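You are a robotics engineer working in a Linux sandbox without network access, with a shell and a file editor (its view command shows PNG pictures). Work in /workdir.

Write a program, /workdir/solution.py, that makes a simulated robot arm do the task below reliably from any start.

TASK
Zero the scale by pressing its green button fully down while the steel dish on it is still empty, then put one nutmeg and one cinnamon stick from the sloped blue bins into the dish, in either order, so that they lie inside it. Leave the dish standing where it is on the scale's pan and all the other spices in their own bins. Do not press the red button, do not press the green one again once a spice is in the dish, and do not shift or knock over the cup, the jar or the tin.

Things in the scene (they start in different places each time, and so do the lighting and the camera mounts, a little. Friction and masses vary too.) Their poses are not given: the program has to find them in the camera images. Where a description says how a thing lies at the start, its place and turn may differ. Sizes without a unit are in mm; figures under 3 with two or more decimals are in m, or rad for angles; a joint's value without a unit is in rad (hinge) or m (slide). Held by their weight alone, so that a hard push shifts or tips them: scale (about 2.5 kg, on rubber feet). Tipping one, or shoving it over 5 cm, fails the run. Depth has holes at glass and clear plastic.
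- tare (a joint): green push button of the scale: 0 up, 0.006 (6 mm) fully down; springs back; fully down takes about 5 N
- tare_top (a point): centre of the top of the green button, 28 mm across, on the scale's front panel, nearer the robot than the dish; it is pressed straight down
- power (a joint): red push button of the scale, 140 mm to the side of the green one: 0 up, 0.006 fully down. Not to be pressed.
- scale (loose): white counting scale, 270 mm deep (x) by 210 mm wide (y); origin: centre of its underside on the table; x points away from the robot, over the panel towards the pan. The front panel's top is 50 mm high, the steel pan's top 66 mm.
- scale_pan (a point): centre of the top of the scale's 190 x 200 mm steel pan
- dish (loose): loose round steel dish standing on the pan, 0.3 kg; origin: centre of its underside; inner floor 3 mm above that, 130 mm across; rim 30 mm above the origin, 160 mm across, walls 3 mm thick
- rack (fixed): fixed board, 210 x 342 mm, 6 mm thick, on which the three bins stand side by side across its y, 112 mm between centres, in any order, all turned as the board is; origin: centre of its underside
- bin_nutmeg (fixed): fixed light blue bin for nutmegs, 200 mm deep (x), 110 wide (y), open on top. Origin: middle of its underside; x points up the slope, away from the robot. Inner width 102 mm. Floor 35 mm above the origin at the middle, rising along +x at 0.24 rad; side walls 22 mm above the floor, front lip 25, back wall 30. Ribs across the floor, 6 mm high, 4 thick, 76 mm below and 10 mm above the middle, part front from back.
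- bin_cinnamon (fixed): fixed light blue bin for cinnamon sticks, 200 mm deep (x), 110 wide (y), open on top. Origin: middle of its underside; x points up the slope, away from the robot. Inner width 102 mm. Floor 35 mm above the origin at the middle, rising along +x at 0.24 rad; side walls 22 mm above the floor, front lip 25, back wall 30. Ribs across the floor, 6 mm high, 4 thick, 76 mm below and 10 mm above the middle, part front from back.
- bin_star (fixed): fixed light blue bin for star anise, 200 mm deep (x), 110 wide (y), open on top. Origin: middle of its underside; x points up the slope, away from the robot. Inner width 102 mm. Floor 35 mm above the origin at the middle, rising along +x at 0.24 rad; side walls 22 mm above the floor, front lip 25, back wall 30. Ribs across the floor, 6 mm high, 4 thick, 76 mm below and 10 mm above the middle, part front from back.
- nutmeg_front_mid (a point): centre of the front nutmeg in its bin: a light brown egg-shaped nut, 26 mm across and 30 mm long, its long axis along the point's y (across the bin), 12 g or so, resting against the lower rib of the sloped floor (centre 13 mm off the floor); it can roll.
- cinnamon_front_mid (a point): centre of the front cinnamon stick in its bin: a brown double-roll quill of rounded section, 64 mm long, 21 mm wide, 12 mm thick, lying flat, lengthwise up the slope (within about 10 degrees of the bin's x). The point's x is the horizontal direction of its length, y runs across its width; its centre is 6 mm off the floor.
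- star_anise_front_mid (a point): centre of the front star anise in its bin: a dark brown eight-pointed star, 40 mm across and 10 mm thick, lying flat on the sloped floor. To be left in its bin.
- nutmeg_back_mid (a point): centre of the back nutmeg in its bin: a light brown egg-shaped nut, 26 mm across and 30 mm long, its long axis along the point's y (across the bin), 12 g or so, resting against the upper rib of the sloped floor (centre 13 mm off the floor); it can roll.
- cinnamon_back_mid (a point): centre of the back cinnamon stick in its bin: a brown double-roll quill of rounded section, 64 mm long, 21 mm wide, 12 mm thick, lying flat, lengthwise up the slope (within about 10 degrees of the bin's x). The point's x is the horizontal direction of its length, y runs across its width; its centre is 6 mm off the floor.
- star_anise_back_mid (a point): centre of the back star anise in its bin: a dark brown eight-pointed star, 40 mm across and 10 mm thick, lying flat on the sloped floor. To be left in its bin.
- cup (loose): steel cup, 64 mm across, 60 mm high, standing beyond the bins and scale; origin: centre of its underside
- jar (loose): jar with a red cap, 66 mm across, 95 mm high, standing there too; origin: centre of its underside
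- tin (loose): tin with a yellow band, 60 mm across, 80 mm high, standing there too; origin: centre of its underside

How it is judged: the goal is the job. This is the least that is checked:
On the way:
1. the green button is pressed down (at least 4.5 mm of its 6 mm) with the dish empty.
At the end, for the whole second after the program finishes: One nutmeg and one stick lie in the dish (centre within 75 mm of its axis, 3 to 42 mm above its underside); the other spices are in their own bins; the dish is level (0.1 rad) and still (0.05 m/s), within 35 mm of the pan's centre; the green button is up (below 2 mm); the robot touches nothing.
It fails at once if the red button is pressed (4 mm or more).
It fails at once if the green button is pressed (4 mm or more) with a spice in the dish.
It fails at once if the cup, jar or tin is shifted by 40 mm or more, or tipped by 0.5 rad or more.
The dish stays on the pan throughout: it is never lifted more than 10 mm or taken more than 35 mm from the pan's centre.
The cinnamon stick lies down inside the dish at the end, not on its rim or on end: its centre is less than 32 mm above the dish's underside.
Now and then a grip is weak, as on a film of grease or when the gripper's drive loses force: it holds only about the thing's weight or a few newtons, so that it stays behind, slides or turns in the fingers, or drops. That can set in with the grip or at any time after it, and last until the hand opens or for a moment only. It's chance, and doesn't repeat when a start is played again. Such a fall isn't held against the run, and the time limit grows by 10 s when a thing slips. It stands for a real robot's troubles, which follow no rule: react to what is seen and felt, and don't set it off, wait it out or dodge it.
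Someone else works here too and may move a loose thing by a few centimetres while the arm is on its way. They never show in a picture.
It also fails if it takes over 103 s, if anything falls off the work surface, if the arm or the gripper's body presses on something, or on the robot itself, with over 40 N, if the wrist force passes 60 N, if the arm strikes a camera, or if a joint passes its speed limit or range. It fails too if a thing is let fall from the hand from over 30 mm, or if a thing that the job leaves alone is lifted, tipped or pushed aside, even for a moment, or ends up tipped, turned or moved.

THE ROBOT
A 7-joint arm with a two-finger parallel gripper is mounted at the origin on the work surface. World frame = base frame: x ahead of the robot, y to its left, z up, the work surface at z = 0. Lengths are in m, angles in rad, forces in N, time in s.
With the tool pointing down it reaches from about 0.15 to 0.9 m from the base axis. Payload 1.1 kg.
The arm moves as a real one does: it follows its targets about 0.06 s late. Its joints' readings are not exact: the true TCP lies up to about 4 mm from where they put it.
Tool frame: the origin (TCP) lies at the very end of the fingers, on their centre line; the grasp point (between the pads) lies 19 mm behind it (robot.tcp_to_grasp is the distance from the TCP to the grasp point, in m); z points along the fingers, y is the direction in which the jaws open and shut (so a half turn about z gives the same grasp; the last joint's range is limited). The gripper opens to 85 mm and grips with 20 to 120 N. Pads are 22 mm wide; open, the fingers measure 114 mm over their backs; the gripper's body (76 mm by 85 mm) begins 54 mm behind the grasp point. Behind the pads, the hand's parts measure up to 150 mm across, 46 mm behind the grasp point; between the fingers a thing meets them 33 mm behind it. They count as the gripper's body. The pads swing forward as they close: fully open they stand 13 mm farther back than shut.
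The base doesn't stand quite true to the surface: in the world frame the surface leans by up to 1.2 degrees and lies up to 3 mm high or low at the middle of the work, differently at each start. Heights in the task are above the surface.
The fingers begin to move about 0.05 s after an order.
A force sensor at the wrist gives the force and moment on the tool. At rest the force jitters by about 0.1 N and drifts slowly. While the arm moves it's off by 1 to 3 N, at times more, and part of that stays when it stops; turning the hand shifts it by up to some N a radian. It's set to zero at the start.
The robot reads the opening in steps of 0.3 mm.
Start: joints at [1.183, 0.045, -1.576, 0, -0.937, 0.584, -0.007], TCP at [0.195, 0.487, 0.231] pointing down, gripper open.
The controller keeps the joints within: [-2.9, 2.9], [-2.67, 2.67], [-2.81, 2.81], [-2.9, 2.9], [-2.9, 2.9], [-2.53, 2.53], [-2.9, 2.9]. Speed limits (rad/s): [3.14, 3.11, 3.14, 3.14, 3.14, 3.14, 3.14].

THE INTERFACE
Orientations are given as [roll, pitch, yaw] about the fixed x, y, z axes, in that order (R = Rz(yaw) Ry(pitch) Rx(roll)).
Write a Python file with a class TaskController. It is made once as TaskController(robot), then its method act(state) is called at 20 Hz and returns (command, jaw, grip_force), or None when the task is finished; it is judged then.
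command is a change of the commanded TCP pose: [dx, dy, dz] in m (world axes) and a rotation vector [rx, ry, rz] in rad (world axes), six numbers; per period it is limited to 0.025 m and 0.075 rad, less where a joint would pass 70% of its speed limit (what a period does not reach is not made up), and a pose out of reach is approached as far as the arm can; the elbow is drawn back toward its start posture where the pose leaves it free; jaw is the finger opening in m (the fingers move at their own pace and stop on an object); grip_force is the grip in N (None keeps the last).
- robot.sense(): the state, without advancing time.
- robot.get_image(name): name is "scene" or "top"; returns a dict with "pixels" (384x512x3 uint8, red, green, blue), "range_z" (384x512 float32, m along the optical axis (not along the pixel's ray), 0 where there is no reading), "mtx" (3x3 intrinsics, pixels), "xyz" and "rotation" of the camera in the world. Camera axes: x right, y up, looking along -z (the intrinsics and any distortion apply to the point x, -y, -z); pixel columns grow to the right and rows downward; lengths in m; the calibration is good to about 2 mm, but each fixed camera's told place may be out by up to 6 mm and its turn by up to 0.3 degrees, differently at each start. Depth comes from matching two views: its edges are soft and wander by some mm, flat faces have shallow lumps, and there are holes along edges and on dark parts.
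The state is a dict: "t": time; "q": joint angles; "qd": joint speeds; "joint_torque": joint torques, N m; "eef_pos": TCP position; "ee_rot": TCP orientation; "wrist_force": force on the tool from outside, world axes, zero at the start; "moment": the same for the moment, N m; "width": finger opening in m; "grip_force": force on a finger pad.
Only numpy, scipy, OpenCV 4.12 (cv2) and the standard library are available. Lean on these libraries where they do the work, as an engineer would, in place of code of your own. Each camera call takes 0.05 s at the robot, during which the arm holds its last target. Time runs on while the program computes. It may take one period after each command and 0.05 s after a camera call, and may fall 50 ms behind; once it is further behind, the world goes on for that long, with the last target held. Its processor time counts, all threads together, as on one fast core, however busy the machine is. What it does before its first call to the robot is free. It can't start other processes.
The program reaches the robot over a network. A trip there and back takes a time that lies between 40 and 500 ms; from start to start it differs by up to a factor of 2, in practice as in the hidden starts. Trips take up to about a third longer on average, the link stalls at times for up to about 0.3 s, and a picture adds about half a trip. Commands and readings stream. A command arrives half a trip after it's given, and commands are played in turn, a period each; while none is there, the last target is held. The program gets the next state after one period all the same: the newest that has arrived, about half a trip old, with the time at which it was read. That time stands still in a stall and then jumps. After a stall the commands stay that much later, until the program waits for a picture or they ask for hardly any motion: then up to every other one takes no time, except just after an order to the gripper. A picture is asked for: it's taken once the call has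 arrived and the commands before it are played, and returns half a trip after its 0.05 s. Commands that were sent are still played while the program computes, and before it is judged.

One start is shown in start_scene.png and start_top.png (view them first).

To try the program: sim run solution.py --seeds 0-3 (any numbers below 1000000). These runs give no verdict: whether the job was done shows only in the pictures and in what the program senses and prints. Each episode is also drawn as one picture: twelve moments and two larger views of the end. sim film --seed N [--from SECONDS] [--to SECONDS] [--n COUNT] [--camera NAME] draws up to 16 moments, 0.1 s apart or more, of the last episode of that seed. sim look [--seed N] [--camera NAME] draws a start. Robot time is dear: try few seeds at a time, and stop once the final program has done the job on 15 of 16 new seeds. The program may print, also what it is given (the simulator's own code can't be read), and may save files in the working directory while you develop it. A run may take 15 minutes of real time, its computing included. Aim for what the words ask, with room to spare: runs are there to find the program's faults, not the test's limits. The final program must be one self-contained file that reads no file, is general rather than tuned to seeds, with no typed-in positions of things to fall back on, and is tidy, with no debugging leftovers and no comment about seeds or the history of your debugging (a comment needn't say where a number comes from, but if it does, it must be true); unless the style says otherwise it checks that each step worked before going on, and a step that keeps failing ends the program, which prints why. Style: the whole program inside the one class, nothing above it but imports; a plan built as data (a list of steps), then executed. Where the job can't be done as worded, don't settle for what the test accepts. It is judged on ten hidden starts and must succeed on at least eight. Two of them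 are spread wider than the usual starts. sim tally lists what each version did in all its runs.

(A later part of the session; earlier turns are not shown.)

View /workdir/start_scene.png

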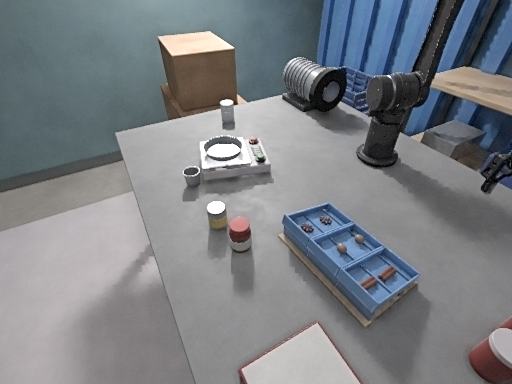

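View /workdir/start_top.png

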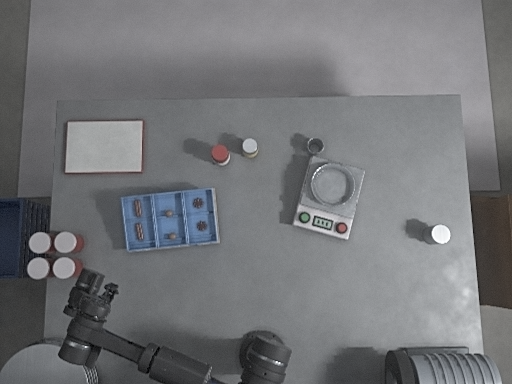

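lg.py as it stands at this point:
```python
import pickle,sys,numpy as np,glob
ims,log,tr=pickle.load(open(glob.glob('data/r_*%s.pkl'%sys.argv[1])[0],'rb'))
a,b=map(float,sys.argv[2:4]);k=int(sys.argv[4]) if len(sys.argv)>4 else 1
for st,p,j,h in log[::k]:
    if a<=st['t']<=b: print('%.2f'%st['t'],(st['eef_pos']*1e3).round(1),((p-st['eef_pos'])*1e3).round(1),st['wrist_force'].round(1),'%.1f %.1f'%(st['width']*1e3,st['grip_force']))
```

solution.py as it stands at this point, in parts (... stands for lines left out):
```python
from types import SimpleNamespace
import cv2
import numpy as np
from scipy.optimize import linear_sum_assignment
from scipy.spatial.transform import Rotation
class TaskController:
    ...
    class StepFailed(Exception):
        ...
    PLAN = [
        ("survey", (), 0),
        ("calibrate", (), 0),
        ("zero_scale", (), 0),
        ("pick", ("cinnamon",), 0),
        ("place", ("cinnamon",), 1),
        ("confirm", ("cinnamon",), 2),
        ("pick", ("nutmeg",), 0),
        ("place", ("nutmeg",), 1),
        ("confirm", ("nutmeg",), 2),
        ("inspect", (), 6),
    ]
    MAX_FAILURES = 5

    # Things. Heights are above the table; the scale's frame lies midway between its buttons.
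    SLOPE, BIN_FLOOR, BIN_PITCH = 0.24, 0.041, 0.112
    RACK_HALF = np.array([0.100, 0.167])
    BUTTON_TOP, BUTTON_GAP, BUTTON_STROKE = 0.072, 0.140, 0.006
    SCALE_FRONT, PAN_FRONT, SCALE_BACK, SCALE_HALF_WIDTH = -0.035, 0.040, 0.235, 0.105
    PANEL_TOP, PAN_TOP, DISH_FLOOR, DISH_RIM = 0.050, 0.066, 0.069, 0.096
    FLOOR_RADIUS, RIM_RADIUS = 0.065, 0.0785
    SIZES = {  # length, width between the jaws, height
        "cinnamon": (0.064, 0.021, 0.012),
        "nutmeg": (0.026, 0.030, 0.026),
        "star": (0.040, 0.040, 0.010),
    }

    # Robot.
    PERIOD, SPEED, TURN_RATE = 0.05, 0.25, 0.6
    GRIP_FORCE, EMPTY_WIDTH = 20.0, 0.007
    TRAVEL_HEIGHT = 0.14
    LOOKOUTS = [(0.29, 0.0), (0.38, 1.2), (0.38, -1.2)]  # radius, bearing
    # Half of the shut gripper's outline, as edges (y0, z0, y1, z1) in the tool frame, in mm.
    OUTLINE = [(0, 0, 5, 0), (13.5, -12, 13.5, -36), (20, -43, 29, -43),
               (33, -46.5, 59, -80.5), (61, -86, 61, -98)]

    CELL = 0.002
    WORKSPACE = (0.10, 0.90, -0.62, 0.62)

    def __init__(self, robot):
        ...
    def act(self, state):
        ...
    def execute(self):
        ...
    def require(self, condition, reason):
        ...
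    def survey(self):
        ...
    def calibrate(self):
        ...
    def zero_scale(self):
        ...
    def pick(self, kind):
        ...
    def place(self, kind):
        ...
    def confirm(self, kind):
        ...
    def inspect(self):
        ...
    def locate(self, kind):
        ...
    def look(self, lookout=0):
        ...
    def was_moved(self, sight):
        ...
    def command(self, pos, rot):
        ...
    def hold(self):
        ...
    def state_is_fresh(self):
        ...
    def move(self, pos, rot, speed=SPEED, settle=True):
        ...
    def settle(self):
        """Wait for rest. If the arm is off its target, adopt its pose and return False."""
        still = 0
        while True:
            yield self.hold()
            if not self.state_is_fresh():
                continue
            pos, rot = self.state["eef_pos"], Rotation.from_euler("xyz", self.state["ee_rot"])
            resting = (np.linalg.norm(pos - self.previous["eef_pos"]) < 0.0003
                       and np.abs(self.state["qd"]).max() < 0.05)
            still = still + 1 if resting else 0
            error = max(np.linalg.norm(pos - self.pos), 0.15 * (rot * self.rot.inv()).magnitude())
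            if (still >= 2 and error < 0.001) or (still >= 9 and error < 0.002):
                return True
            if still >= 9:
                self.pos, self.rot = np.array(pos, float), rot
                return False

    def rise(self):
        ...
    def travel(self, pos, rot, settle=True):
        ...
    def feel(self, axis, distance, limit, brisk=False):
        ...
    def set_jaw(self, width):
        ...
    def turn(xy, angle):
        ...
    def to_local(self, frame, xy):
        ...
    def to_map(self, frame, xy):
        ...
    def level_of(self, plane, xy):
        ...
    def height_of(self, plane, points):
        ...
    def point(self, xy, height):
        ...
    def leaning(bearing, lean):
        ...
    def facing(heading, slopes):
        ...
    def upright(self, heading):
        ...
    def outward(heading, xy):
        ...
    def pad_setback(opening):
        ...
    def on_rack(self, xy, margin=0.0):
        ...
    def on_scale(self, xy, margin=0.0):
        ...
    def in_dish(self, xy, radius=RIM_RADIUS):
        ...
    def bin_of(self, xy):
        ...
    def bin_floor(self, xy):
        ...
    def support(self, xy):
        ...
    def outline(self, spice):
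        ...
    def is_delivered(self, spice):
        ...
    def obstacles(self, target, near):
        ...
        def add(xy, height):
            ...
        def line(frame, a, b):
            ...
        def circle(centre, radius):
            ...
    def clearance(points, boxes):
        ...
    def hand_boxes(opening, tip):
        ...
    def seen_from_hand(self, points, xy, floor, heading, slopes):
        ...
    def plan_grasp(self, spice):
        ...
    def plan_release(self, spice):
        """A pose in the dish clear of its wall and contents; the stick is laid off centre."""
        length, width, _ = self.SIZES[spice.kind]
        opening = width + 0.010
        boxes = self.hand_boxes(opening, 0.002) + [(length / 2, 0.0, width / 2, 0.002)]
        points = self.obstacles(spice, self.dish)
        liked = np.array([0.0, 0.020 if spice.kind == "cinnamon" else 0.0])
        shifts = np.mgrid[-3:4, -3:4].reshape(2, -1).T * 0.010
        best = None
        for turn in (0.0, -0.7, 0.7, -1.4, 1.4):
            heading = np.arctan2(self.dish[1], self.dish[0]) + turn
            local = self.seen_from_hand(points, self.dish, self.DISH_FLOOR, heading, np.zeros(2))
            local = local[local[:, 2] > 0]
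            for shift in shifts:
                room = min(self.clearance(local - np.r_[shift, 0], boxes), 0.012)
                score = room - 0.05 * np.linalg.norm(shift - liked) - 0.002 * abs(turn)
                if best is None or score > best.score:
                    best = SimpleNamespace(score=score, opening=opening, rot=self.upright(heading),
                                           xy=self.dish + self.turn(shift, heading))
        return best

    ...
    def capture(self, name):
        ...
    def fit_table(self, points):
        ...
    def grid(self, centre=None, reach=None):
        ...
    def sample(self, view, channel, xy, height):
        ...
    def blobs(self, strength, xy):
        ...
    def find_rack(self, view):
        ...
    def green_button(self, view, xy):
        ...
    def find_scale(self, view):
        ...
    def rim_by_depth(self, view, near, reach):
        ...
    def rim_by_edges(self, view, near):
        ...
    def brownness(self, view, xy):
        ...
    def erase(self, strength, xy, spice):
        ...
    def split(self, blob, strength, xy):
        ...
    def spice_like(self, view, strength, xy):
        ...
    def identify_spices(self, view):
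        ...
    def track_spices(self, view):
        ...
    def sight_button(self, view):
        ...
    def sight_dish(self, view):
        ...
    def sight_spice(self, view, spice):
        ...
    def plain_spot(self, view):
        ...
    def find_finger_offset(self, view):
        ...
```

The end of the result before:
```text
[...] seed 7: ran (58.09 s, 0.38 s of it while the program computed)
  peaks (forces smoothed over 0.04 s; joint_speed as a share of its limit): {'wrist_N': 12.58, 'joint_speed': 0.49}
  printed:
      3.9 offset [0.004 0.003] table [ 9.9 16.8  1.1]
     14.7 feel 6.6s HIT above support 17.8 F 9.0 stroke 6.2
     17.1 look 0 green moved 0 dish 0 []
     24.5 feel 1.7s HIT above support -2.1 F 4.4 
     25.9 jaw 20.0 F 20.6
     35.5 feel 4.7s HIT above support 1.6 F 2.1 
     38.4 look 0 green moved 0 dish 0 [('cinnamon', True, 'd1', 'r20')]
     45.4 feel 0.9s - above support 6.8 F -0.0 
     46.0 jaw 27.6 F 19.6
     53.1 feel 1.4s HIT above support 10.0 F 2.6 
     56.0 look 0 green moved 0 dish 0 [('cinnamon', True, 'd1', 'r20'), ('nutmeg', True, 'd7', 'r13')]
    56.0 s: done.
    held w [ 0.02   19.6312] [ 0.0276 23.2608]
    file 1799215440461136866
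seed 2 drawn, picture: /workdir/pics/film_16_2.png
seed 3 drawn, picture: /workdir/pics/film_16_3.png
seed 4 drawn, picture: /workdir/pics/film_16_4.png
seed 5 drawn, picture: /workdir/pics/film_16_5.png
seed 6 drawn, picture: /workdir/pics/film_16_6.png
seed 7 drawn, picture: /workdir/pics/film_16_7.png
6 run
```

```bash
cd /workdir; python3 lg.py 1250 20.2 23.2 2; python3 - <<'E'
import pickle,glob,numpy as np,cv2
from scipy.spatial.transform import Rotation as Ro
T=[]
for f in sorted(glob.glob('data/r_*'))[2:]:
    ims,log,tr=pickle.load(open(f,'rb'))
    w=[(round(l[0]['t'],1),round(l[0]['grip_force'],1)) for l in log if l[3] and l[0]['grip_force']<15]
    print(f,w[:2],w[-1:])
    st,n,im=ims[-3]
    q=(st['eef_pos']-im['xyz'])@Ro.from_euler('xyz',im['rotation']).as_matrix();K=im['mtx']
    uv=np.array([K[0,2]+K[0,0]*q[0]/-q[2],K[1,2]+K[1,1]*q[1]/q[2]]);print(st['ee_rot'].round(2))
    M=np.array([[9,0,200-9*uv[0]],[0,9,250-9*uv[1]]])
    T.append(cv2.warpAffine(im['pixels'][...,::-1].copy(),M,(400,400),flags=cv2.INTER_CUBIC))
cv2.imwrite('pics/sh.png',np.vstack([np.hstack(T[:3]),np.hstack(T[3:6])]))
E
```

View /workdir/pics/sh.png

```text
20.23 [548.8 210.9  37.6] [-0.2 -0.4 -1.3] [ 0.2  3.6 -0.5] 43.1 0.0
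20.32 [548.9 210.9  37.3] [-0.2 -0.4 -1.3] [-0.   3.5 -0.4] 43.1 0.0
20.43 [548.9 210.9  37.1] [-0.2 -0.5 -1.3] [ 0.2  3.4 -0.5] 43.1 0.0
20.52 [548.9 210.9  37. ] [-0.6 -0.3  1. ] [-1.4  3.5  3.6] 43.1 2.2
20.62 [549.  210.9  37. ] [-0.6  0.1  2.7] [-2.5  3.9  5.7] 43.1 3.3
20.72 [549.  210.9  37. ] [-0.6  0.1  2.7] [-2.5  3.7  5.8] 43.1 3.3
20.82 [549.  210.9  37. ] [-0.6  0.1  2.7] [-2.4  3.9  5.8] 43.1 3.3
20.93 [549.  210.9  37. ] [-0.6  0.1  2.7] [-2.5  3.8  5.8] 43.1 3.3
21.02 [549.  210.9  37. ] [-0.6  0.1  2.7] [-2.5  3.8  5.7] 43.1 3.3
21.12 [549.  210.9  37. ] [-0.2  0.   0.7] [-2.5  3.9  5.8] 43.1 3.3
21.22 [549.  210.9  37. ] [-0.6  0.1  2.7] [-2.5  3.8  5.9] 43.1 3.3
21.32 [548.9 210.9  37.1] [-0.6  0.2  2.6] [ 0.5  4.  -0.4] 43.1 0.1
21.43 [547.4 209.7  38.4] [1.  1.3 1.3] [-0.   3.7 -0.4] 43.1 0.0
21.52 [547.3 209.6  39.9] [ 1.1  1.5 -0.2] [-0.2  3.7 -0.6] 43.1 0.0
21.62 [547.9 209.8  41.3] [ 0.5  1.3 -1.6] [ 0.1  3.4 -0.4] 43.1 0.0
21.73 [548.2 210.1  42.2] [ 0.1  0.9 -2.5] [-0.2  3.5 -0.4] 43.1 0.0
21.82 [548.3 210.4  42.6] [ 0.1  0.6 -2.9] [-0.1  3.6 -0.5] 43.1 0.0
21.93 [548.2 210.6  42.9] [ 0.1  0.4 -3.2] [-0.3  3.6 -0.3] 43.1 0.0
22.02 [548.1 211.   43. ] [ 0.2  0.1 -3.3] [-0.   3.9 -0.3] 43.1 0.0
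22.12 [548.  211.2  43.1] [ 0.3 -0.2 -3.4] [ 0.1  3.5 -0.6] 43.1 0.0
22.23 [548.  211.4  43.1] [ 0.2 -0.2 -1.7] [ 0.2  3.7 -0.6] 43.1 0.0
22.32 [547.9 211.5  43.1] [ 0.4 -0.4 -3.4] [-0.   3.7 -0.4] 43.1 0.0
22.43 [547.9 211.5  43.1] [ 0.4 -0.4 -3.4] [ 0.1  3.5 -0.6] 43.1 0.0
22.52 [547.9 211.4  42.9] [ 0.5 -0.4 -3.2] [ 0.   3.7 -0.7] 43.1 0.0
22.62 [548.2 211.7  42.5] [ 0.1 -0.6 -2.8] [ 0.1  3.9 -0.5] 43.1 0.0
22.72 [548.6 211.9  41.9] [-0.2 -0.9 -2.2] [-0.2  3.4 -0.3] 43.1 0.0
22.82 [548.7 212.   41.3] [-0.3 -1.  -1.6] [-0.4  3.5 -0.6] 43.1 0.0
22.93 [548.7 212.1  40.9] [-0.4 -1.1 -1.2] [ 0.   3.2 -0.6] 43.1 0.0
23.02 [548.8 212.2  40.7] [-0.5 -1.1 -1. ] [ 0.2  3.7 -0.5] 43.1 0.0
23.12 [548.9 212.2  40.6] [-0.5 -1.2 -0.9] [-0.1  3.4 -0.4] 43.1 0.0
data/r_1799215307285999104.pkl [] []
[-3.14  0.02 -1.69]
data/r_1799215307514891384.pkl [] []
[-3.14  0.01 -1.15]
data/r_1799215307563661250.pkl [] []
[ 3.13 -0.01 -1.78]
data/r_1799215307565366458.pkl [] []
[-3.12 -0.01 -1.08]
data/r_1799215437410330055.pkl [(29.0, 5.5), (29.0, 3.4)] [(30.6, 3.3)]
[ 3.13 -0.   -1.74]
data/r_1799215440461136866.pkl [] []
[-3.12  0.01 -1.08]
```

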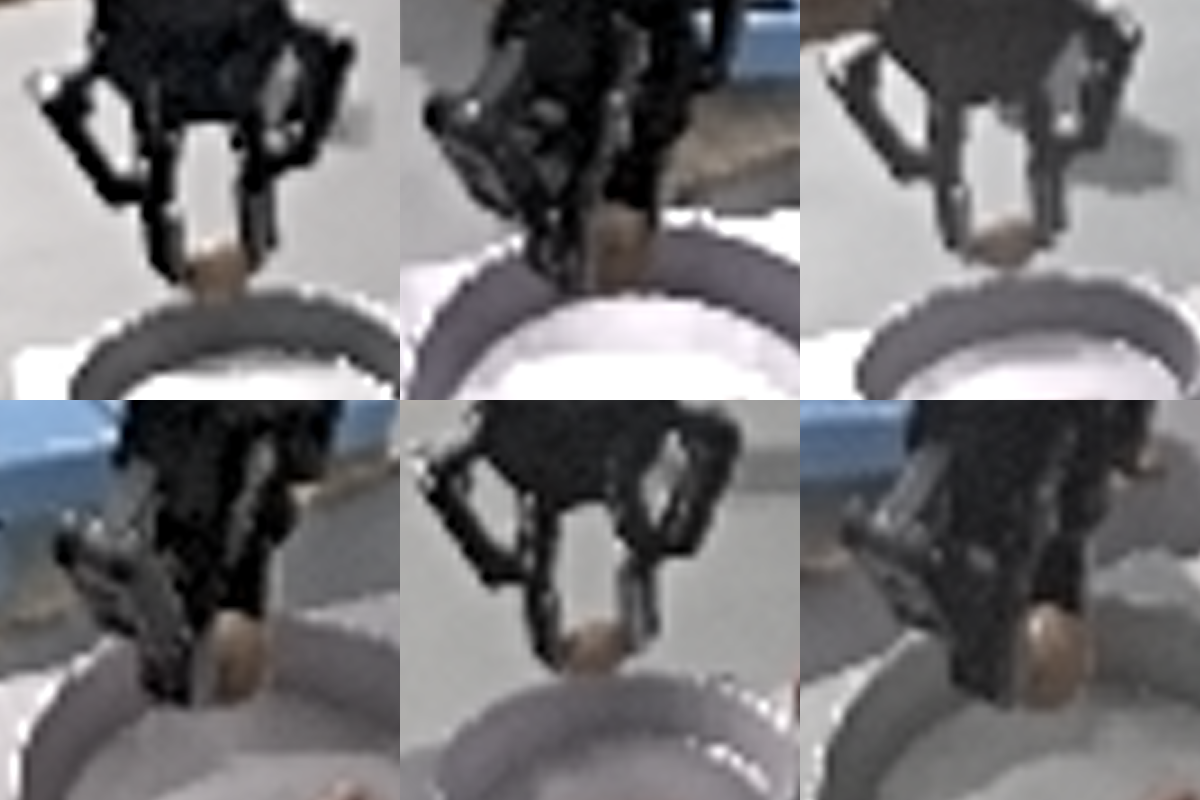

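```bash
cd /workdir; python3 - <<'E'
s=open('solution.py').read()
s=s.replace("BUTTON_STROKE = 0.072,","BUTTON_STROKE = 0.073,")
s=s.replace('''            if still >= 9:
''','''            if still >= (9 if error > 0.006 else 35):  # joint friction can hold small errors for a while
''')
open('solution.py','w').write(s)
s=open('mkdbg.py').read()
s=s.replace("'''\nif len","""    def plan_release(s,sp):
        s.spot=super().plan_release(sp);return s.spot
    def confirm(s,k):
        yield from super().confirm(k)
        if hasattr(s,'spot'): s.P('   landed (hand x, y)',k,(s.spot.rot.apply(np.r_[s.chosen[k].xy-s.spot.xy,0],inverse=True)*[1e3,-1e3,0])[:2].round(1),'yaw %.2f'%s.spot.rot.as_euler('xyz')[2])
'''
if len""")
open('mkdbg.py','w').write(s)
E
python3 mkdbg.py; sed -i 's/for turn in (0.0, -0.7, 0.7, -1.4, 1.4):/for turn in ((-1.5,) if spice.kind=="cinnamon" else (0.0,)):/' dbg.py; sim run dbg.py --seeds 8-11 | grep -vE "peaks|printed|drawn"
```

```text
seed 8: ran (59.34 s, 0.36 s of it while the program computed)
      5.0 offset [ 0.003 -0.001] table [-5.8 -3.7  1.9]
     13.9 feel 5.2s HIT above support 17.0 F 9.5 stroke 6.2
     15.9 look 0 green moved 0 dish 0 []
     23.8 feel 3.0s HIT above support -1.5 F 4.2 
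     25.1 jaw 20.0 F 20.1
     36.6 feel 4.6s HIT above support 1.1 F 2.7 
     41.0 look 0 green moved 0 dish 0 [('cinnamon', True, 'd2', 'r21')]
     41.0    landed (hand x, y) cinnamon [-0.5  1.4] yaw -1.91
     47.5 feel 1.9s - above support 6.7 F 0.5 
     48.1 jaw 27.9 F 19.6
     54.6 feel 1.8s HIT above support 6.6 F 2.5 
     57.3 look 0 green moved 0 dish 0 [('cinnamon', True, 'd1', 'r21'), ('nutmeg', True, 'd3', 'r23')]
     57.3    landed (hand x, y) nutmeg [-2.5 -1.6] yaw -0.41
    57.3 s: done.
    held w [ 0.02   13.7924] [ 0.0279 20.2808]
    file 1799215644386864703
seed 9: ran (53.78 s, 0.26 s of it while the program computed)
      4.0 offset [-0.003 -0.002] table [-12.6  -4.4   0.4]
     12.9 feel 4.9s HIT above support 18.2 F 9.2 stroke 6.3
     15.2 look 0 green moved 0 dish 0 []
     23.4 feel 2.5s HIT above support -1.3 F 4.0 
     24.7 jaw 20.0 F 20.7
     31.2 feel 1.2s HIT above support 2.8 F 2.3 
     34.2 look 0 green moved 0 dish 2 [('cinnamon', True, 'd2', 'r20')]
     34.2    landed (hand x, y) cinnamon [-1.1  1.9] yaw -1.10
     41.0 feel 1.9s - above support 6.7 F 0.4 
     41.5 jaw 27.9 F 19.7
     49.1 feel 3.0s HIT above support 7.3 F 2.7 
     51.9 look 0 green moved 0 dish 0 [('cinnamon', True, 'd0', 'r20'), ('nutmeg', True, 'd4', 'r24')]
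     51.9    landed (hand x, y) nutmeg [-3.9 -1. ] yaw 0.40
    51.9 s: done.
    held w [ 0.02   19.6594] [ 0.0279 20.8713]
    file 1799215643653414191
seed 10: ran (52.69 s, 0.28 s of it while the program computed)
      4.3 offset [ 0.003 -0.004] table [-13.2  10.4  -0.4]
     11.4 feel 2.7s HIT above support 22.4 F 9.9 stroke 6.3
     13.2 look 0 green moved 0 dish 0 []
     21.8 feel 2.9s HIT above support -2.3 F 3.5 
     23.1 jaw 20.0 F 20.4
     27.2 moved? False 2.8284271247461925 2
     32.2 feel 2.8s HIT above support 2.9 F 2.6 
     36.4 look 0 green moved 0 dish 2 [('cinnamon', True, 'd4', 'r21')]
     36.4    landed (hand x, y) cinnamon [-3.6  2.4] yaw -1.82
     42.7 feel 1.8s - above support 6.8 F -0.1 
     43.1 jaw 27.9 F 19.1
     48.4 feel 0.9s HIT above support 8.3 F 3.2 
     51.0 look 0 green moved 0 dish 2 [('cinnamon', True, 'd0', 'r23'), ('nutmeg', True, 'd8', 'r22')]
     51.0    landed (hand x, y) nutmeg [-3.2 -7. ] yaw -0.32
    51.0 s: done.
    held w [ 0.02   19.0611] [ 0.0279 20.7041]
    file 1799215643508932239
seed 11: ran (50.17 s, 0.33 s of it while the program computed)
      4.0 offset [0.013 0.001] table [ 5.6 -6.6 -1.9]
     12.2 feel 4.4s HIT above support 16.8 F 9.3 stroke 6.2
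     13.9 look 0 green moved 1 dish 2 []
     20.5 feel 1.4s HIT above support -0.8 F 4.7 
     22.0 jaw 20.0 F 20.7
     28.6 feel 1.1s HIT above support 3.1 F 4.5 
     32.9 look 0 green moved 0 dish 0 [('cinnamon', True, 'd7', 'r24')]
     32.9    landed (hand x, y) cinnamon [-6.4  3.6] yaw -1.93
     39.3 feel 0.9s - above support 6.7 F 0.7 
     39.8 jaw 27.9 F 19.6
     45.9 feel 1.2s HIT above support 6.7 F 2.9 
     48.3 look 0 green moved 0 dish 0 [('cinnamon', True, 'd0', 'r24'), ('nutmeg', True, 'd4', 'r22')]
     48.3    landed (hand x, y) nutmeg [-1.7  3.4] yaw -0.43
    48.3 s: done.
    held w [ 0.02   19.6251] [ 0.0279 21.0723]
    file 1799215643581642385
4 run
```

```bash
cd /workdir; python3 - <<'E'
s=open('solution.py').read()
a=s.index("    OUTLINE = [");b=s.index("\n\n    CELL")
s=s[:a]+'''    OUTLINE = [(0, -3, 5, -3), (13.5, -15, 13.5, -39), (20, -46, 29, -46),
               (33, -49.5, 59, -83.5), (61, -89, 61, -101)]'''+s[b:]
open('solution.py','w').write(s)
import pickle,glob,numpy as np,cv2
T=[]
for f in sorted(glob.glob('data/r_*')):
    ims,log,tr=pickle.load(open(f,'rb'));t=[i[2]['pixels'] for i in ims if i[1]=='top']
    T.append(cv2.convertScaleAbs(cv2.absdiff(t[0],t[-1]),alpha=3)[90:300,100:420])
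cv2.imwrite('pics/sh.png',np.vstack([np.hstack(T[i:i+4]) for i in (0,4,8)]))
E
cat > inj.py <<'E'
_A=TaskController
class TaskController(_A):
    done=False;n=0
    def act(s,st):
        r=super().act(st)
        if not hasattr(s,'which'):
            rng=np.random.default_rng(int(abs(st['q'][0])*1e9)%100000);s.which=['cinnamon','nutmeg'][rng.integers(2)];s.when=rng.integers(14,50)
        if r is not None and s.held and s.held.spice.kind==s.which and not s.done:
            s.n+=1
            if s.when<=s.n<s.when+5: r=(r[0],.045,r[2])
            if s.n==s.when+5: s.done=True;s.P('INJECTED',s.which,s.when)
        return r
E
python3 mkdbg.py inj.py; sim run dbg.py --seeds 12-15 | grep -vE "printed"
```

View /workdir/pics/sh.png

```text
seed 12: ran (74.38 s, 0.31 s of it while the program computed)
  peaks (forces smoothed over 0.04 s; joint_speed as a share of its limit): {'wrist_N': 11.3, 'joint_speed': 0.49}
      4.0 offset [ 0.001 -0.005] table [16.8 -9.  -0.4]
     13.4 feel 5.5s HIT above support 18.9 F 9.0 stroke 6.2
     16.0 look 0 green moved 0 dish 3 []
     20.2 moved? False 4.158329051198553 2
     24.5 feel 2.9s HIT above support -2.0 F 3.7 
     25.8 jaw 20.0 F 20.5
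     28.3 INJECTED cinnamon 47
    28.8 s: place cinnamon failed: it slipped out of the fingers
     30.4 look 0 green moved 0 dish 0 [('cinnamon', True, 'd486', 'r237')]
     42.3 feel 6.5s HIT above support -1.3 F 3.7 
     43.8 jaw 20.0 F 20.4
     46.6 moved? False 2.8284271247461925 2
     52.3 feel 3.1s HIT above support 2.3 F 2.3 
     55.2 look 0 green moved 0 dish 2 [('cinnamon', True, 'd1', 'r18')]
     55.2    landed (hand x, y) cinnamon [-0.8 -0.8] yaw 0.39
     62.3 feel 1.7s - above support 6.8 F 0.3 
     62.9 jaw 27.9 F 19.6
     69.4 feel 1.2s HIT above support 7.6 F 3.1 
     72.2 look 0 green moved 0 dish 0 [('cinnamon', True, 'd0', 'r17'), ('nutmeg', True, 'd7', 'r16')]
     72.2    landed (hand x, y) nutmeg [-6.   3.2] yaw -1.01
    72.2 s: done.
    held w [0.0117 0.    ] [ 0.0448 20.6929]
    file 1799215827211782867
seed 13: ran (81.06 s, 0.53 s of it while the program computed)
  peaks (forces smoothed over 0.04 s; joint_speed as a share of its limit): {'wrist_N': 40.94, 'joint_speed': 0.47}
      3.8 offset [-0.004 -0.003] table [-8.3  4.8  1.7]
     11.6 feel 3.6s HIT above support 18.5 F 9.9 stroke 6.4
     13.9 look 0 green moved 0 dish 0 []
     21.0 feel 2.1s HIT above support -3.2 F 4.3 
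     22.4 jaw 20.0 F 20.5
     26.0 moved? False 2.8284271247461925 2
     31.6 feel 3.3s HIT above support 1.9 F 2.4 
     34.2 look 0 green moved 0 dish 0 [('cinnamon', True, 'd2', 'r20')]
     34.2    landed (hand x, y) cinnamon [-2.1 -0.2] yaw 0.27
     41.4 feel 1.8s - above support 6.6 F 0.3 
     41.9 jaw 27.9 F 19.6
     43.8 INJECTED nutmeg 36
    44.3 s: place nutmeg failed: it slipped out of the fingers
     45.9 look 0 green moved 0 dish 0 [('cinnamon', True, 'd0', 'r20'), ('nutmeg', True, 'd204', 'r408')]
     56.8 feel 6.2s HIT above support 6.9 F 3.8 
     57.9 jaw 0.0 F 0.4
    58.5 s: pick nutmeg failed: the jaws stopped at 0.0 mm
     60.8 look 0 green moved 0 dish 0 [('cinnamon', True, 'd0', 'r20'), ('nutmeg', True, 'd20', 'r428'), ('star', True, 'd15', 'r391')]
     64.1 moved? False 2.1354081906655904 2
     75.5 feel 10.2s - above support 6.8 F 0.9 
     76.0 jaw 37.6 F 22.5
    76.5 s: pick nutmeg failed: the jaws stopped at 37.6 mm
     78.2 look 0 green moved 0 dish 0 [('cinnamon', True, 'd0', 'r20'), ('nutmeg', True, 'd0', 'r428')]
    78.2 s: pick nutmeg failed: there is no room for the fingers
     78.8 look 0 green moved 0 dish 0 [('cinnamon', True, 'd0', 'r20'), ('nutmeg', True, 'd0', 'r428')]
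    78.8 s: pick nutmeg failed: there is no room for the fingers
     79.3 look 0 green moved 0 dish 0 [('cinnamon', True, 'd0', 'r20'), ('nutmeg', True, 'd0', 'r428')]
    79.3 s: pick nutmeg failed: there is no room for the fingers
    Giving up: this step keeps failing.
    held w [0.0131 0.    ] [ 0.0448 20.6849]
    file 1799215827323511589
seed 14: ran (55.36 s, 0.33 s of it while the program computed)
  peaks (forces smoothed over 0.04 s; joint_speed as a share of its limit): {'wrist_N': 13.31, 'joint_speed': 0.41}
      4.1 offset [ 0.004 -0.005] table [ 9.9 -5.5 -0.6]
     13.0 feel 4.9s HIT above support 17.8 F 11.6 stroke 6.3
     15.2 look 0 green moved 0 dish 0 []
     27.7 feel 6.1s HIT above support -2.0 F 3.2 
     29.6 RESYNC [ 0.7  0.1 -2.7] [-0.34  0.34 -1.66  0.14 -0.66  0.27 -0.49]
     32.0 RESYNC [-0.5  0.4  3.4] [-0.34  0.33 -1.65  0.13 -0.67  0.28 -0.48]
     33.4 jaw 20.0 F 20.9
     35.6 INJECTED cinnamon 40
    36.4 s: place cinnamon failed: it slipped out of the fingers
     37.9 look 0 green moved 0 dish 0 [('cinnamon', True, 'd32', 'r52')]
     37.9    landed (hand x, y) cinnamon [-0.9 32. ] yaw 0.30
     44.7 feel 1.8s - above support 6.2 F 0.7 
     45.3 jaw 27.9 F 19.6
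     50.8 feel 1.4s HIT above support 7.9 F 3.0 
     53.4 look 0 green moved 0 dish 0 [('cinnamon', True, 'd0', 'r52'), ('nutmeg', True, 'd5', 'r10')]
     53.4    landed (hand x, y) nutmeg [-5.1  1.1] yaw 0.30
    53.4 s: done.
    held w [0.02 0.  ] [ 0.0448 20.9376]
    file 1799215827137074662
seed 15: ran (77.2 s, 0.33 s of it while the program computed)
  peaks (forces smoothed over 0.04 s; joint_speed as a share of its limit): {'wrist_N': 14.91, 'joint_speed': 0.36}
      3.7 offset [ 0.003 -0.004] table [ 2.7 18.5 -2.5]
     13.2 feel 4.4s HIT above support 18.6 F 10.3 stroke 6.4
     15.0 look 0 green moved 0 dish 1 []
     24.0 feel 4.1s HIT above support -3.8 F 4.8 
     25.4 jaw 20.0 F 20.7
     31.2 feel 1.1s HIT above support 2.9 F 5.2 
     33.6 look 0 green moved 0 dish 0 [('cinnamon', True, 'd2', 'r22')]
     33.6    landed (hand x, y) cinnamon [0.7 2.1] yaw -0.51
     40.8 feel 2.0s - above support 6.7 F 0.5 
     41.4 jaw 27.9 F 19.6
     43.9 INJECTED nutmeg 45
    44.4 s: place nutmeg failed: it slipped out of the fingers
     47.4 look 0 green moved 0 dish 0 [('cinnamon', True, 'd0', 'r22'), ('nutmeg', True, 'd340', 'r129')]
     64.9 feel 10.9s - above support 6.6 F 0.5 
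     65.4 jaw 24.1 F 19.8
     70.6 feel 1.2s HIT above support 7.6 F 4.5 
     75.0 look 0 green moved 0 dish 0 [('cinnamon', True, 'd0', 'r22'), ('nutmeg', True, 'd1', 'r21')]
     75.0    landed (hand x, y) nutmeg [0.5 0.3] yaw -1.91
    75.0 s: done.
    held w [0.0093 0.    ] [ 0.0448 21.1666]
    file 1799215827138839205
seed 12 drawn, picture: /workdir/pics/film_24_12.png
seed 13 drawn, picture: /workdir/pics/film_24_13.png
seed 14 drawn, picture: /workdir/pics/film_24_14.png
seed 15 drawn, picture: /workdir/pics/film_24_15.png
4 run
```

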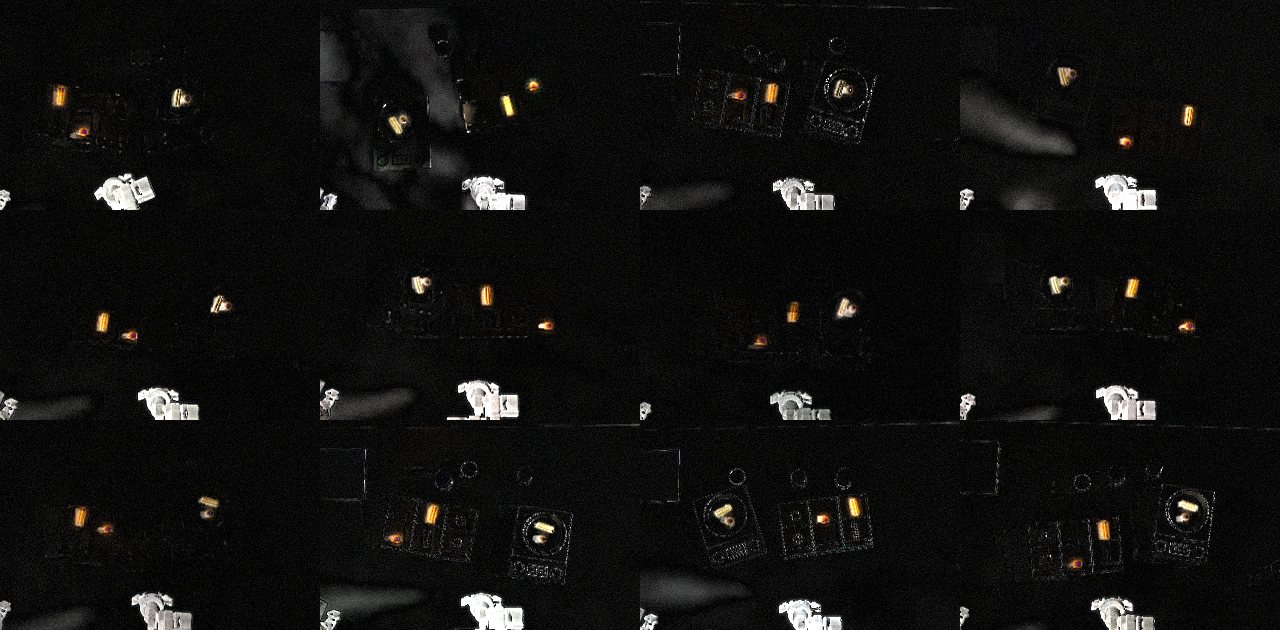

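```bash
cd /workdir; python3 - <<'E'
import pickle,glob,numpy as np,cv2
ims,log,tr=pickle.load(open('data/r_1799215827323511589.pkl','rb'));T=[]
for st,n,im in ims:
    if n=='top' and 30<st['t']<78.5:
        T.append(cv2.resize(im['pixels'][150:250,130:380,::-1],None,fx=4,fy=4,interpolation=cv2.INTER_CUBIC))
cv2.imwrite('pics/sh.png',np.vstack(T))
E
python3 lg.py 1589 56 59 3;  python3 lg.py 4662 27.4 33.4 4; sim film --seed 13 --from 54 --to 59 --n 8
```

View /workdir/pics/sh.png

```text
56.11 [ 414.7 -190.6   41.9] [ 0.1 -0.3 -1.6] [-0.5  0.3 -0.3] 42.1 0.0
56.25 [ 414.9 -190.6   41.2] [ 0.  -0.4 -1.6] [-0.3  0.7 -0.4] 42.1 0.0
56.40 [ 415.1 -190.6   40.6] [ 0.  -0.4 -1.7] [-0.5  0.5 -0.5] 42.1 0.0
56.56 [ 415.2 -190.7   39.8] [-0.  -0.4 -1.2] [-0.7  0.7  0.3] 42.1 0.5
56.70 [ 415.2 -190.6   39.4] [-0.2 -0.4  0.1] [-1.8  0.7  2.9] 42.1 1.8
56.86 [ 415.2 -190.6   39.4] [-0.5  0.1  2.1] [-2.2  0.9  2.7] 42.1 1.8
57.00 [ 415.3 -190.6   39.5] [-0.6  0.1  1.9] [-1.9  0.8  1.5] 42.1 1.2
57.14 [ 415.5 -190.5   40.6] [-0.8 -0.1  0.8] [-0.7  0.7 -0.4] 42.1 0.0
57.31 [ 415.2 -190.3   41.3] [-0.5 -0.3  0.2] [-0.2  0.7 -0.4] 42.1 0.0
57.46 [ 414.9 -190.    41.6] [-0.2 -0.6 -0.1] [-0.4  0.6 -0.7] 32.4 0.0
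57.61 [ 415.7 -190.2   42.3] [-1.1 -0.4 -0.9] [3.  3.4 1.2] 10.0 2.7
57.75 [ 415.  -189.7   42.1] [-0.3 -0.8 -0.7] [-0.1  1.1 -0.3] 0.0 0.4
57.91 [ 415.  -189.7   42.2] [-0.3 -0.8 -0.7] [ 0.2  1.  -0.2] 0.0 0.4
58.06 [ 414.9 -189.7   42.1] [-0.3 -0.9 -0.7] [-0.2  1.  -0.6] 2.4 0.2
58.21 [ 414.7 -189.5   42.1] [-0.  -1.1 -0.6] [-0.4  0.6 -0.6] 24.5 0.0
58.36 [ 414.7 -189.5   42.1] [-0.  -1.1 -0.6] [-0.4  0.7 -0.6] 42.1 0.0
58.51 [ 414.5 -189.7   42. ] [-0.3 -0.8  1.1] [-0.6  0.8 -0.4] 42.1 0.0
58.66 [ 414.5 -189.8   42. ] [-5.2 -0.3 22.4] [-0.5  0.7 -0.6] 42.1 0.0
58.81 [ 410.5 -187.6   48. ] [-9.2 -1.7 50.1] [-1.5  0.1 -1.6] 42.1 0.0
58.96 [ 404.6 -187.4   77.4] [-10.6  -1.3  51.9] [-0.6 -0.3 -1.1] 42.1 0.0
27.46 [ 637.1 -173.4   55.7] [-0.2 -0.4 -1.1] [0.1 0.5 0.7] 43.1 0.4
27.67 [ 637.1 -173.4   55.6] [-0.7 -0.5  0.7] [-1.   0.8  2.9] 43.1 1.5
27.87 [ 637.1 -173.4   55.6] [-0.7 -0.1  2.7] [-2.1  0.9  4.8] 43.1 2.7
28.07 [ 637.1 -173.4   55.6] [-0.7 -0.1  2.7] [-2.4  0.1  5.1] 43.1 2.8
28.27 [ 637.1 -173.4   55.6] [-0.7 -0.1  2.7] [-2.5 -0.1  5.3] 43.1 2.8
28.47 [ 637.1 -173.4   55.6] [-0.7 -0.1  2.7] [-2.5  0.1  5.2] 43.1 2.8
28.67 [ 637.1 -173.4   55.6] [-0.7 -0.1  2.7] [-2.3  0.   5.1] 43.1 2.8
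28.86 [ 637.1 -173.4   55.6] [-0.7 -0.1  2.7] [-2.4 -0.   5. ] 43.1 2.8
29.06 [ 637.1 -173.4   55.6] [-0.7 -0.1  2.7] [-2.5 -0.2  5.2] 43.1 2.8
29.26 [ 637.1 -173.4   55.6] [-0.7 -0.1  2.7] [-2.4  0.1  5.2] 43.1 2.8
29.47 [ 637.1 -173.4   55.6] [-0.7 -0.1  2.7] [-2.5 -0.1  5.2] 43.1 2.8
29.67 [ 637.1 -173.4   55.6] [-0.5 -0.1  2. ] [-2.5  0.   5.1] 43.1 2.8
29.87 [ 637.1 -173.4   55.6] [-0.7 -0.1  2.7] [-2.  -0.2  3. ] 43.1 1.7
30.07 [ 636.2 -172.8   59.2] [ 0.2 -0.7 -0.9] [ 0.2  0.8 -0.4] 43.1 0.0
30.27 [ 636.2 -172.8   61. ] [ 0.2 -0.7 -2.7] [-0.2  0.4 -0.4] 43.1 0.0
30.47 [ 636.  -173.1   61.6] [ 0.4 -0.4 -3.3] [ 0.   0.5 -0.1] 43.1 0.0
30.67 [ 635.9 -173.2   61.7] [ 0.5 -0.3 -3.4] [-0.2  0.5 -0.1] 43.1 0.0
30.87 [ 635.9 -173.2   61.7] [ 0.5 -0.3 -3.4] [-0.1  0.5 -0.2] 43.1 0.0
31.07 [ 635.9 -173.1   61.7] [ 0.5 -0.4 -3.4] [-0.   0.5 -0.1] 43.1 0.0
31.25 [ 635.9 -173.1   61.8] [ 0.5 -0.4 -3.4] [ 0.1  0.5 -0.2] 43.1 0.0
31.48 [ 635.9 -173.1   61.7] [ 0.5 -0.4 -3.4] [ 0.   0.4 -0.2] 43.1 0.0
31.66 [ 635.9 -173.1   61.7] [ 0.5 -0.4 -3.4] [ 0.   0.5 -0.1] 43.1 0.0
31.87 [ 635.9 -173.1   61.7] [ 0.5 -0.4 -3.4] [ 0.1  0.5 -0.2] 43.1 0.0
32.07 [ 635.9 -173.1   61.7] [ 0.3 -0.2 -1.7] [ 0.1  0.4 -0.2] 43.1 0.0
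32.26 [ 635.9 -173.1   61.8] [ 0.5 -0.4 -3.4] [ 0.2  0.4 -0. ] 43.1 0.0
32.47 [ 635.7 -173.    61.2] [ 0.7 -0.5 -2.9] [-0.2  0.6 -0.1] 43.1 0.0
32.66 [ 636.4 -173.4   60. ] [-0.  -0.1 -1.7] [-0.3  0.5 -0. ] 43.1 0.0
32.87 [ 636.6 -173.5   59. ] [-0.2 -0.  -0.7] [-0.   0.6 -0.4] 43.1 0.0
33.08 [ 636.8 -173.6   58.8] [-0.4  0.1 -0.5] [ 0.1  0.6 -0.3] 38.3 0.0
33.26 [ 636.9 -173.6   58.9] [-0.5  0.1 -0.5] [-1.3  0.5  3.7] 20.0 21.0
picture: /workdir/pics/part_0_13.png
```

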